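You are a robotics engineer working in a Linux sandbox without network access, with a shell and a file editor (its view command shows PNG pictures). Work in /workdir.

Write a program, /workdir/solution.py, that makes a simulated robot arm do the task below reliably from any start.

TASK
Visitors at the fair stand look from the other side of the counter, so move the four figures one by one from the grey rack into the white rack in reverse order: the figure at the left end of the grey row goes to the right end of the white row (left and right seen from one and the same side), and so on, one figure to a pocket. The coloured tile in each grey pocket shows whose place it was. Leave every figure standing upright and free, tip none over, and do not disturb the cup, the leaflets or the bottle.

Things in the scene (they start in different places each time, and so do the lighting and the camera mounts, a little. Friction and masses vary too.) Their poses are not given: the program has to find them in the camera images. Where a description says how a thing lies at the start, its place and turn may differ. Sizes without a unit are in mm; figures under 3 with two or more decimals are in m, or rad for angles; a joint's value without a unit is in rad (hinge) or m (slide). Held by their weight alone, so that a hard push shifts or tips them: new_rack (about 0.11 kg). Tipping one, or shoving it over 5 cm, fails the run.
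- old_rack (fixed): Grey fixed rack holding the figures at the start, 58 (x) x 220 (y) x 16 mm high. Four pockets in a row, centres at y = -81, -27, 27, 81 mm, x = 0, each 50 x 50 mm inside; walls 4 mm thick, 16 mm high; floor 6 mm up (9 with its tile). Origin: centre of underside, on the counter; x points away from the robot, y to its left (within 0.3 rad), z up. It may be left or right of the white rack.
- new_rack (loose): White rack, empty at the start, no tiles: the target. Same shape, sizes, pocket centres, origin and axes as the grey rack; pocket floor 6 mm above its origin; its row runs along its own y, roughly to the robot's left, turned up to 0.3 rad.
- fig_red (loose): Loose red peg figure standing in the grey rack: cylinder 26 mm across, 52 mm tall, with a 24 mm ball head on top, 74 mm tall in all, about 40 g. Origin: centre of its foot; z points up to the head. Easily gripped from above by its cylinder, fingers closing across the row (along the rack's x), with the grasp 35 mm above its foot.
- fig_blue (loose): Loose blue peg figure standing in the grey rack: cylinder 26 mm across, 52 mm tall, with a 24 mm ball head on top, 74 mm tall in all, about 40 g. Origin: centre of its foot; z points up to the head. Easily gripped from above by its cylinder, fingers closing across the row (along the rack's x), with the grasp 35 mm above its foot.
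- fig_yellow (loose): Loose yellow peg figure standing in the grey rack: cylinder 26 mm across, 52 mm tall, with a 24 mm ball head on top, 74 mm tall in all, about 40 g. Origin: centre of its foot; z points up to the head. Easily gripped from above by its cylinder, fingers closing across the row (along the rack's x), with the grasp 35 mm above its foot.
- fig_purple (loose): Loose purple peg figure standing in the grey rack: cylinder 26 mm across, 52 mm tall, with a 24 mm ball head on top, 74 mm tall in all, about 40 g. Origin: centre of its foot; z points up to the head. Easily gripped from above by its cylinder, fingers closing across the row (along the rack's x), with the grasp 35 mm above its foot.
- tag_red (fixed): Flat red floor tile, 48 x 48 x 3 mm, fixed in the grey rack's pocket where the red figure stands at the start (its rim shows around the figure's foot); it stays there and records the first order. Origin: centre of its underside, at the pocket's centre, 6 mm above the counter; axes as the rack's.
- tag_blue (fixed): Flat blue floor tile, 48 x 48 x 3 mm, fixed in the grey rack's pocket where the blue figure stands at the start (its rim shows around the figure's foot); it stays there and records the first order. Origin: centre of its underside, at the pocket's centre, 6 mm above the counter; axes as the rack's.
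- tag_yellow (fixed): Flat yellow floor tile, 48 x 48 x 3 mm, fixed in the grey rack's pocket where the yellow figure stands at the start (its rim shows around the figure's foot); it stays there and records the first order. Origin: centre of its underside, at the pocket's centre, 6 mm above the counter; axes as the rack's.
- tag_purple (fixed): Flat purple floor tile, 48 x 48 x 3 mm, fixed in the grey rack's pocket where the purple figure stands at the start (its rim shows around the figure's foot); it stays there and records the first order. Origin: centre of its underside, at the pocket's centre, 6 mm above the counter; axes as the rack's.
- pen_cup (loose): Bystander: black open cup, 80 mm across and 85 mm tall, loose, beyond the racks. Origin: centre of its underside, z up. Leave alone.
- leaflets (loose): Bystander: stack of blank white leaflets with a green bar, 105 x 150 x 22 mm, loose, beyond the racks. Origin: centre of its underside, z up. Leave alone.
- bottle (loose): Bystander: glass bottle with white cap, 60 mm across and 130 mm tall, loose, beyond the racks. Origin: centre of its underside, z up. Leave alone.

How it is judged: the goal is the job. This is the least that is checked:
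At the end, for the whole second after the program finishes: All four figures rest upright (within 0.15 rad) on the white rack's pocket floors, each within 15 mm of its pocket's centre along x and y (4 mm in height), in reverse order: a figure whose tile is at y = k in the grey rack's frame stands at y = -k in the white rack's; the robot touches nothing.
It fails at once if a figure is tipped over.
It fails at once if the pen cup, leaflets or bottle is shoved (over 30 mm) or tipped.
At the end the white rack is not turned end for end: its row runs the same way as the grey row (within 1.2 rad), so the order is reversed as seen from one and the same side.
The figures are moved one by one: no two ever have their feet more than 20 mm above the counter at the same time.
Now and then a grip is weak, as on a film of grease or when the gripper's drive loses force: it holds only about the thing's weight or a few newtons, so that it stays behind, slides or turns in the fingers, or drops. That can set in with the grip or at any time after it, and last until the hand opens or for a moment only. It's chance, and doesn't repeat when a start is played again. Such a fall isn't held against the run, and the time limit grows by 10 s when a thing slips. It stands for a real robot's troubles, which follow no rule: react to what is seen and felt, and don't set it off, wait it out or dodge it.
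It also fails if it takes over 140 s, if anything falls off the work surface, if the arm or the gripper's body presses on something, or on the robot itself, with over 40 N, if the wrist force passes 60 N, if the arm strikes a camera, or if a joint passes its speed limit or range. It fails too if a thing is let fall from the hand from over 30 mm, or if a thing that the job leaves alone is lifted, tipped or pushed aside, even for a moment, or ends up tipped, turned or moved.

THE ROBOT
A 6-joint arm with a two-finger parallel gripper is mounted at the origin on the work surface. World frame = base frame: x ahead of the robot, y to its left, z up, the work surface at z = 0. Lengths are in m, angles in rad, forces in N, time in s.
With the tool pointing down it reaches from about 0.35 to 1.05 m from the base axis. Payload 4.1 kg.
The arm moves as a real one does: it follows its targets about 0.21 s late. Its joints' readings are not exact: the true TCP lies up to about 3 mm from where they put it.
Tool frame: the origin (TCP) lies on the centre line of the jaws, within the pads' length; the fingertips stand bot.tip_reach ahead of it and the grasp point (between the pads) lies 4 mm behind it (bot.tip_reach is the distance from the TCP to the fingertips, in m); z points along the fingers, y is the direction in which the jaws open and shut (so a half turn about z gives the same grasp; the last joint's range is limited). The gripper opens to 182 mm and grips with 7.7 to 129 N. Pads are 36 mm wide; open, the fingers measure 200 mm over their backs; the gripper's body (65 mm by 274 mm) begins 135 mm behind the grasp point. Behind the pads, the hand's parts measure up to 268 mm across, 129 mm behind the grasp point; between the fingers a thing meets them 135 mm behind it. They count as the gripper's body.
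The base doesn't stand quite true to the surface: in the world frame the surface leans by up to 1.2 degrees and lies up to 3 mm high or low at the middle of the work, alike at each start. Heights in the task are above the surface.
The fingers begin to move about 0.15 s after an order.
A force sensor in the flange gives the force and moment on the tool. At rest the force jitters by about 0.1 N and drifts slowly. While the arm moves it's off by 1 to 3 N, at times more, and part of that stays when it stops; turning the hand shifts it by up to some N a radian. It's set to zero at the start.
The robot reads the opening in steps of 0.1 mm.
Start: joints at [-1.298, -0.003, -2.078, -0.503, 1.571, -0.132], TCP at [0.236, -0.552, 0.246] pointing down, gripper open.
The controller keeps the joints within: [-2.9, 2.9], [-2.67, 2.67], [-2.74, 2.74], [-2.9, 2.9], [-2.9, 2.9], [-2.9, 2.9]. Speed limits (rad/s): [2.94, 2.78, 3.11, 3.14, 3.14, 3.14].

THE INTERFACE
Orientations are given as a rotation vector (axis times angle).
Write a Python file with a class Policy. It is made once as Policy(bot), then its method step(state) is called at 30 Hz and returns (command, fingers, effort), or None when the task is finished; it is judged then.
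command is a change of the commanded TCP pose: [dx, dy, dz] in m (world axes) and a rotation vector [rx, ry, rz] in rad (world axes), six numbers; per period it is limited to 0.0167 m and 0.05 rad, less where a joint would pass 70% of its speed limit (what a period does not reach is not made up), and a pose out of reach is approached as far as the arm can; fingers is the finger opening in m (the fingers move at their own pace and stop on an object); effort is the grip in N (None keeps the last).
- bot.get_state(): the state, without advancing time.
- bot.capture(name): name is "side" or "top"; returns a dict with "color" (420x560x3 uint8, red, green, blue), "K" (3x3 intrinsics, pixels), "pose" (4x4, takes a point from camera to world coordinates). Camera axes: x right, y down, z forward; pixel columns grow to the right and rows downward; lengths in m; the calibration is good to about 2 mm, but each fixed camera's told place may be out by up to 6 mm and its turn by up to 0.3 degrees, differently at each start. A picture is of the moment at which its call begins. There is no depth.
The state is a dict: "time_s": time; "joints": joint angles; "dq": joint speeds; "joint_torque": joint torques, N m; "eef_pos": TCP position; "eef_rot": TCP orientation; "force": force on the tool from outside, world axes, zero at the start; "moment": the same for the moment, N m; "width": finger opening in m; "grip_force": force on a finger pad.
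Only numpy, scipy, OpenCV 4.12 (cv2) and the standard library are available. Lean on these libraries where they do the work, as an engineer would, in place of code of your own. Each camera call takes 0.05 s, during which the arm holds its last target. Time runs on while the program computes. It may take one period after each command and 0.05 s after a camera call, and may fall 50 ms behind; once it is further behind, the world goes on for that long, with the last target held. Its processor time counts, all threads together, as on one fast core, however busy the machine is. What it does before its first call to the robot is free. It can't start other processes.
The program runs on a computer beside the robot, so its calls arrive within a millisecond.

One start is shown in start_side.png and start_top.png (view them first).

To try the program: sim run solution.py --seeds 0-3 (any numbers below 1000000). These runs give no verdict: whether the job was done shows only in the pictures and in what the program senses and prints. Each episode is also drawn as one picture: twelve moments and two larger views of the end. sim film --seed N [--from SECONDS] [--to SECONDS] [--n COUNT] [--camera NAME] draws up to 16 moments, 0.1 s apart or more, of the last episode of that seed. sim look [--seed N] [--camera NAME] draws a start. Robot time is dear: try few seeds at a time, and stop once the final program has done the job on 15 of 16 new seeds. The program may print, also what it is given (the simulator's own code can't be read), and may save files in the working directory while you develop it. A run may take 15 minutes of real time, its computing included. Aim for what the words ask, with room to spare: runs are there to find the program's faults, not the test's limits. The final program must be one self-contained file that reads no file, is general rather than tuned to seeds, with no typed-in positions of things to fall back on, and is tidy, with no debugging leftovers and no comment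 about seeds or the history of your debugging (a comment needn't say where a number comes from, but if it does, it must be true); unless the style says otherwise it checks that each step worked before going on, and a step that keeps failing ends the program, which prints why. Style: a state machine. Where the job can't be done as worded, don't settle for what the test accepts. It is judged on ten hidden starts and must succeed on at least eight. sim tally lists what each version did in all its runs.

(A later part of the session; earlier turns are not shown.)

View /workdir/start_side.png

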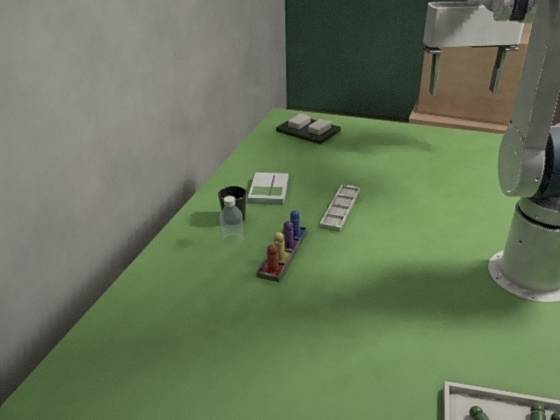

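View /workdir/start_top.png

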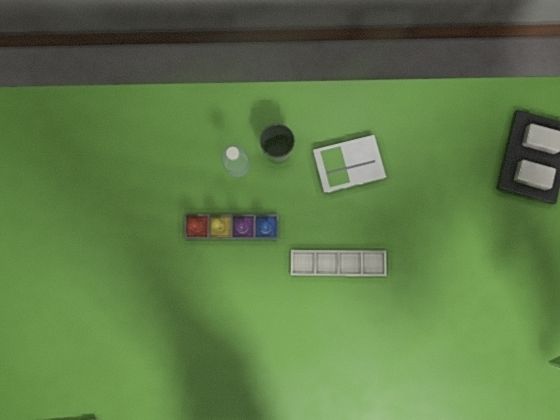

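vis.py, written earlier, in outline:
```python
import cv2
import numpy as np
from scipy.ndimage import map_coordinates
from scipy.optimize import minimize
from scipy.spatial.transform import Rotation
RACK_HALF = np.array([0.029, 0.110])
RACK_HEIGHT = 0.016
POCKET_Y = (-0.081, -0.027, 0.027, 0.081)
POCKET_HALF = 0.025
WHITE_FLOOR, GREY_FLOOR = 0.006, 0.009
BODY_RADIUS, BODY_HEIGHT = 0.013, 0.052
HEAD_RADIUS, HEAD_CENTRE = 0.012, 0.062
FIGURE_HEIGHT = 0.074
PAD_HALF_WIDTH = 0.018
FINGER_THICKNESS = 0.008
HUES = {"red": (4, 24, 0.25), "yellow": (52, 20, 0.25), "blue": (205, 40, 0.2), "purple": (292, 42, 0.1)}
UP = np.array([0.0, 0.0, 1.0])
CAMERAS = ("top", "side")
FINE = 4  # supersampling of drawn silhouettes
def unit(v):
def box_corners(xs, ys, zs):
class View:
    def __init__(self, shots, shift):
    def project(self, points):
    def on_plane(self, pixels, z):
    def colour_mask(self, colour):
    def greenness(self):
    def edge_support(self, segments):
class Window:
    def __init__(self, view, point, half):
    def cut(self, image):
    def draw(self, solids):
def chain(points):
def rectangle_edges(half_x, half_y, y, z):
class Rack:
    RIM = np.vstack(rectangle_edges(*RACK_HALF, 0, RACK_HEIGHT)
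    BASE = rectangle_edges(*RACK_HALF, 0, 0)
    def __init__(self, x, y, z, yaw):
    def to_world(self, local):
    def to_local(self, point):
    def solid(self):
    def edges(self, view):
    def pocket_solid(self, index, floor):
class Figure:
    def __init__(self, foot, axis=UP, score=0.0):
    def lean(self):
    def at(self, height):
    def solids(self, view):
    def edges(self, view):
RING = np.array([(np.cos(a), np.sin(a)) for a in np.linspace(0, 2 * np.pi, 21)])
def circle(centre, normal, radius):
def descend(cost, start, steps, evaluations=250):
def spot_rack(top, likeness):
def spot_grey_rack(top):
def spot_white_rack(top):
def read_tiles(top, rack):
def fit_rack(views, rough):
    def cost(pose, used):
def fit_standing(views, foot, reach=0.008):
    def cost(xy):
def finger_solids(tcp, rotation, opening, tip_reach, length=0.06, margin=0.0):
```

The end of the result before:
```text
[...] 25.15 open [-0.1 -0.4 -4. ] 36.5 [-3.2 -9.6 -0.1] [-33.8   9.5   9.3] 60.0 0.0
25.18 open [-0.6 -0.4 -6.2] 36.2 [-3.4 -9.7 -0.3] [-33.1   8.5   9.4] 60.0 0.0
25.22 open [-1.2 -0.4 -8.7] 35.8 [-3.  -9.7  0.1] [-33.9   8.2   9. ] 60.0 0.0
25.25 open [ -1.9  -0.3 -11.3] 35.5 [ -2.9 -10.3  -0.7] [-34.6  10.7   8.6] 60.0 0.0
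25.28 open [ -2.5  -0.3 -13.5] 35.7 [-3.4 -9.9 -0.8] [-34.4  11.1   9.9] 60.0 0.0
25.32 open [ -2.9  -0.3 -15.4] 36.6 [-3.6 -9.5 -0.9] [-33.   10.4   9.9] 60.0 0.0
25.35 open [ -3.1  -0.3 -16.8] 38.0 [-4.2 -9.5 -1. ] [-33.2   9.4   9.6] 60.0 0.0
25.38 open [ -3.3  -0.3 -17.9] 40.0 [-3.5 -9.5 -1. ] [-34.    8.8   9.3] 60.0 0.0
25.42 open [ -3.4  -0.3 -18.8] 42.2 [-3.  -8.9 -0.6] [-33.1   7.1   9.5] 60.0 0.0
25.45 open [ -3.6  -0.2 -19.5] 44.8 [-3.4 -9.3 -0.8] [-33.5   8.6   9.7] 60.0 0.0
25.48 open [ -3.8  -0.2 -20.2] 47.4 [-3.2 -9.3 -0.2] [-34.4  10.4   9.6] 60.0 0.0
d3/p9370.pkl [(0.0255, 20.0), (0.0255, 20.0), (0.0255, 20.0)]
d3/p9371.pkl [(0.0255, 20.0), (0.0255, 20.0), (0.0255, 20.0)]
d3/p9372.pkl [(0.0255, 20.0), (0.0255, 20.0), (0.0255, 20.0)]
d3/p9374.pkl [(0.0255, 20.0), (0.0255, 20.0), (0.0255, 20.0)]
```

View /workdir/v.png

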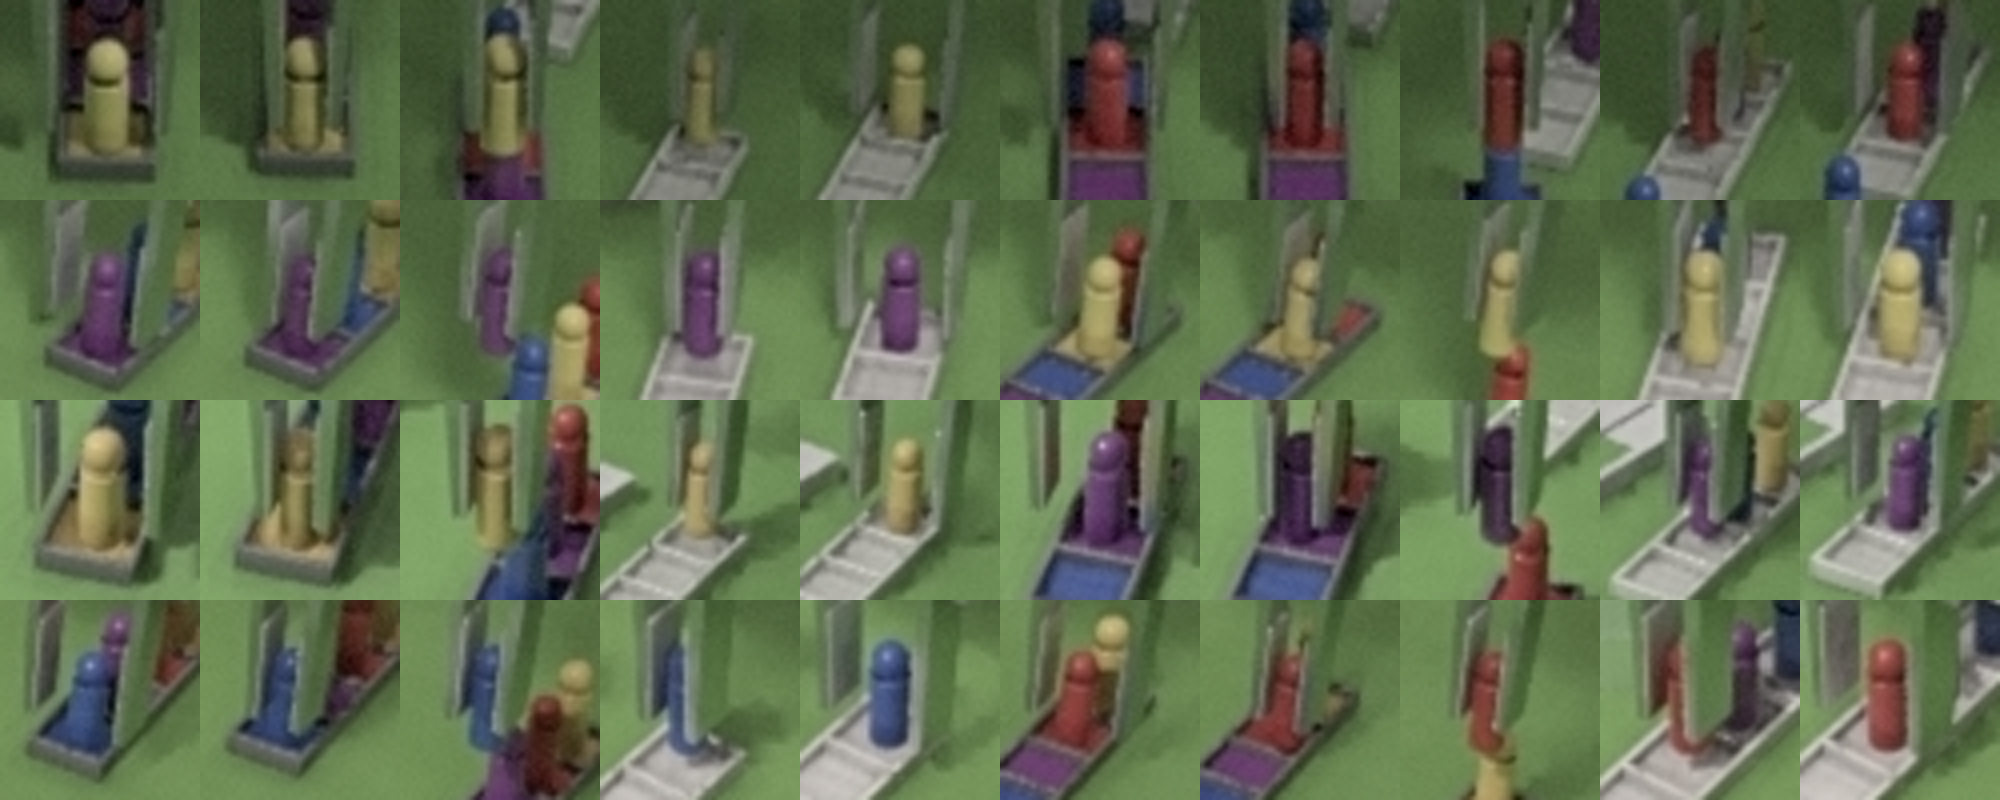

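```bash
cd /workdir; cat > kin.py <<'E'
import pickle,glob,numpy as np
from scipy.spatial.transform import Rotation as R
from scipy.optimize import least_squares
L=[]
for f in glob.glob('d2/*')+glob.glob('d3/*')[:1]: L+=[l[0] for l in pickle.load(open(f,'rb'))[1][::10]]
Q=np.array([s['joints'] for s in L]);P=np.array([s['eef_pos'] for s in L]);RR=R.from_rotvec([s['eef_rot'] for s in L])
def rot(ax,a): return R.from_rotvec(np.outer(a,ax))
import itertools
X,Y,Z=np.eye(3)
res=[]
for s2 in(1,-1):
 for a5 in(X,-X,Z,-Z):
  for a6 in(X,-X,Y,-Y,Z,-Z):
    ax=[Z,s2*Y,s2*Y,-s2*Y,a5,a6];Rs=[];c=R.identity(len(Q))
    for i,a in enumerate(ax): c=c*rot(a,Q[:,i]);Rs.append(c)
    e=c.inv()*RR;res.append(((e*e.mean().inv()).magnitude().max(),ax,Rs,e.mean()))
res.sort(key=lambda r:r[0])
for e,ax,Rs,m in res[:2]:
    print(e,ax,m.as_matrix().round(3))
    A=np.concatenate([np.tile(np.eye(3),(len(Q),1,1))]+[r.as_matrix() for r in Rs],2).reshape(-1,21)
    x=np.linalg.lstsq(A,P.ravel(),rcond=1e-5)[0];print(x.reshape(7,3).round(4),np.abs(A@x-P.ravel()).max())
E
python3 kin.py
cat > t2.py <<'E'
import pickle,glob
from vis import *
np.set_printoptions(precision=1,suppress=True,linewidth=200)
def outline(view,image,rack,reach):
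    along = np.linspace(0.04, 0.96, 24)[:, None, None]
    corners = view.project(rack.solid())
    start = corners[cv2.convexHull(corners.astype(np.float32), returnPoints=False)[:, 0]]
    edge = np.roll(start, -1, 0) - start
    length = np.linalg.norm(edge, axis=1)
    outward = edge[:, ::-1] * (1, -1) / length[:, None]
    points = start + along * edge
    out, inside = (map_coordinates(image, (points + s * reach * outward).T[::-1], order=1) for s in (1, -1))
    return ((out - inside)).mean(1) @ length / length.sum()/60
for f in sorted(glob.glob('d3/*')):
    S,L=pickle.load(open(f,'rb'));C=S[1:10]
    sh=np.median([[finger_shift([View(d[c],0) for d in C[k:k+3]],[d['st'] for d in C[k:k+3]],.008)[0] for c in CAMERAS] for k in(0,3,6)],0)
    V=[View(S[0][c],k) for c,k in zip(CAMERAS,sh)]
    for nm,r in(('g',spot_grey_rack(V[0])),('w',spot_white_rack(V[0]))):
        r=fit_rack(V,r);px=V[0].project(r.origin);zs=np.arange(-8,11)*.001
        RK=[Rack(*V[0].on_plane(px,z),r.yaw) for z in zs]
        print(f,nm,r.origin*1e3,'plane',round(8*r.origin[1]+2*(r.origin[0]-.5),1))
        print('  e',np.array([int(100*V[1].edge_support(k.edges(V[1]))) for k in RK]))
        print('  o',np.array([int(100*outline(V[1],V[1].greenness(),k,2)) for k in RK]))
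        if nm=='g':
            print('  f',np.array([int(100*np.mean([fit_standing(V,k.to_world((0,y,.009))).score for y in POCKET_Y])) for k in RK[::2]]))
E
python3 t2.py
```

```text
0.754909275699055 [array([0., 0., 1.]), array([-0., -1., -0.]), array([-0., -1., -0.]), array([0., 1., 0.]), array([0., 0., 1.]), array([-0., -1., -0.])] [[-0.013 -0.958  0.287]
 [ 0.051 -0.288 -0.956]
 [ 0.999  0.002  0.053]]
[[-0.      0.0033  0.0089]
 [ 1.0686  0.021   0.0089]
 [-0.9579  0.021   0.7059]
 [ 0.0253  0.021   0.4072]
 [-0.0349  0.021   0.0734]
 [-0.     -0.1548  0.0734]
 [ 0.005  -0.1548 -0.0092]] 0.07340501647513137
0.8491152014211973 [array([0., 0., 1.]), array([-0., -1., -0.]), array([-0., -1., -0.]), array([0., 1., 0.]), array([1., 0., 0.]), array([1., 0., 0.])] [[-0.116  0.286  0.951]
 [ 0.993  0.069  0.1  ]
 [-0.037  0.956 -0.292]]
[[ 0.0026  0.0023 -0.0057]
 [ 1.013   0.034  -0.0057]
 [-0.796   0.034   0.7644]
 [ 0.0633  0.034   0.3872]
 [ 0.0949  0.034   0.3637]
 [ 0.0949 -0.2873  0.0501]
 [ 0.0949 -0.0105 -0.0058]] 0.07757772103858002
d3/p9370.pkl g [498.6  87.4   2.2] plane 0.7
  e [39 39 39 39 39 40 41 43 44 45 46 45 45 44 43 42 41 40 40]
  o [31 32 32 33 33 34 35 35 36 36 36 36 36 36 36 36 35 34 34]
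  f [43 44 45 45 45 46 46 48 47 47]
d3/p9370.pkl w [ 514.5 -173.6   -2.4] plane -1.4
  e [35 36 38 42 44 45 45 45 43 41 39 38 36 35 34 33 32 31 30]
  o [22 23 23 24 25 26 26 27 27 28 28 28 28 28 28 27 27 26 26]
d3/p9371.pkl g [ 414.  -166.8    0.2] plane -1.5
  e [38 39 40 42 43 44 45 46 46 46 45 45 44 43 42 40 39 38 37]
  o [23 24 26 27 28 29 30 31 31 32 32 32 33 33 32 32 32 32 31]
  f [46 47 47 47 47 46 46 46 45 44]
d3/p9371.pkl w [571.8 126.   -0.9] plane 1.2
  e [45 44 44 45 46 48 49 50 49 46 45 45 44 42 41 40 39 37 36]
  o [35 36 38 39 40 41 42 43 43 44 44 44 44 44 43 42 42 40 39]
d3/p9372.pkl g [519.7 192.8   4.3] plane 1.6
  e [41 41 41 41 41 41 43 44 45 47 49 50 51 50 50 48 47 46 45]
  o [26 27 29 30 32 33 35 36 38 39 40 41 42 43 43 43 43 43 42]
  f [45 45 46 46 46 46 48 48 48 47]
d3/p9372.pkl w [ 570.  -158.2   -3. ] plane -1.1
  e [44 44 46 48 51 51 50 48 46 46 44 43 43 43 41 40 37 36 34]
  o [27 28 30 32 33 35 36 37 38 39 39 40 40 40 39 39 38 37 35]
d3/p9374.pkl g [ 402.7 -179.2    2.6] plane -1.6
  e [38 38 39 40 42 43 44 45 46 47 48 48 47 46 45 43 42 41 41]
  o [21 22 24 26 27 29 30 31 33 34 35 36 37 37 38 38 39 39 39]
  f [41 42 43 43 44 44 44 44 43 42]
d3/p9374.pkl w [589.9 230.4   5.1] plane 2.0
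  e [40 40 40 42 43 44 44 45 47 49 50 49 49 50 49 47 45 43 41]
  o [14 15 17 20 22 25 27 30 32 35 37 39 41 42 43 44 44 44 43]
```

```bash
cd /workdir; sed -i 's/ax=\[Z,s2\*Y,s2\*Y,-s2\*Y,a5,a6\]/ax=[Z,s2*Y,-s2*Y,s2*Y,a5,a6]/' kin.py; python3 kin.py
```

```text
1.237537672871711e-15 [array([0., 0., 1.]), array([0., 1., 0.]), array([-0., -1., -0.]), array([0., 1., 0.]), array([0., 0., 1.]), array([-0., -1., -0.])] [[-0. -1.  0.]
 [-0. -0. -1.]
 [ 1. -0. -0.]]
[[-0.      0.      0.1558]
 [ 0.      0.0197  0.1558]
 [ 0.      0.0197  0.4483]
 [ 0.      0.0197  0.4265]
 [ 0.      0.0197  0.1114]
 [-0.     -0.1538  0.1114]
 [-0.     -0.1538  0.    ]] 9.992007221626409e-16
0.8947640436567866 [array([0., 0., 1.]), array([0., 1., 0.]), array([-0., -1., -0.]), array([0., 1., 0.]), array([-1., -0., -0.]), array([1., 0., 0.])] [[-0.046 -0.041  0.998]
 [-0.997  0.056 -0.044]
 [-0.055 -0.998 -0.044]]
[[ 0.0009 -0.0049  0.1311]
 [ 0.0737  0.0316  0.1311]
 [ 0.0634  0.0316  0.41  ]
 [ 0.0123  0.0316  0.3586]
 [ 0.0841  0.0316 -0.1457]
 [ 0.0841 -0.29   -0.0468]
 [ 0.0841 -0.0037 -0.0006]] 0.049635716532954066
```

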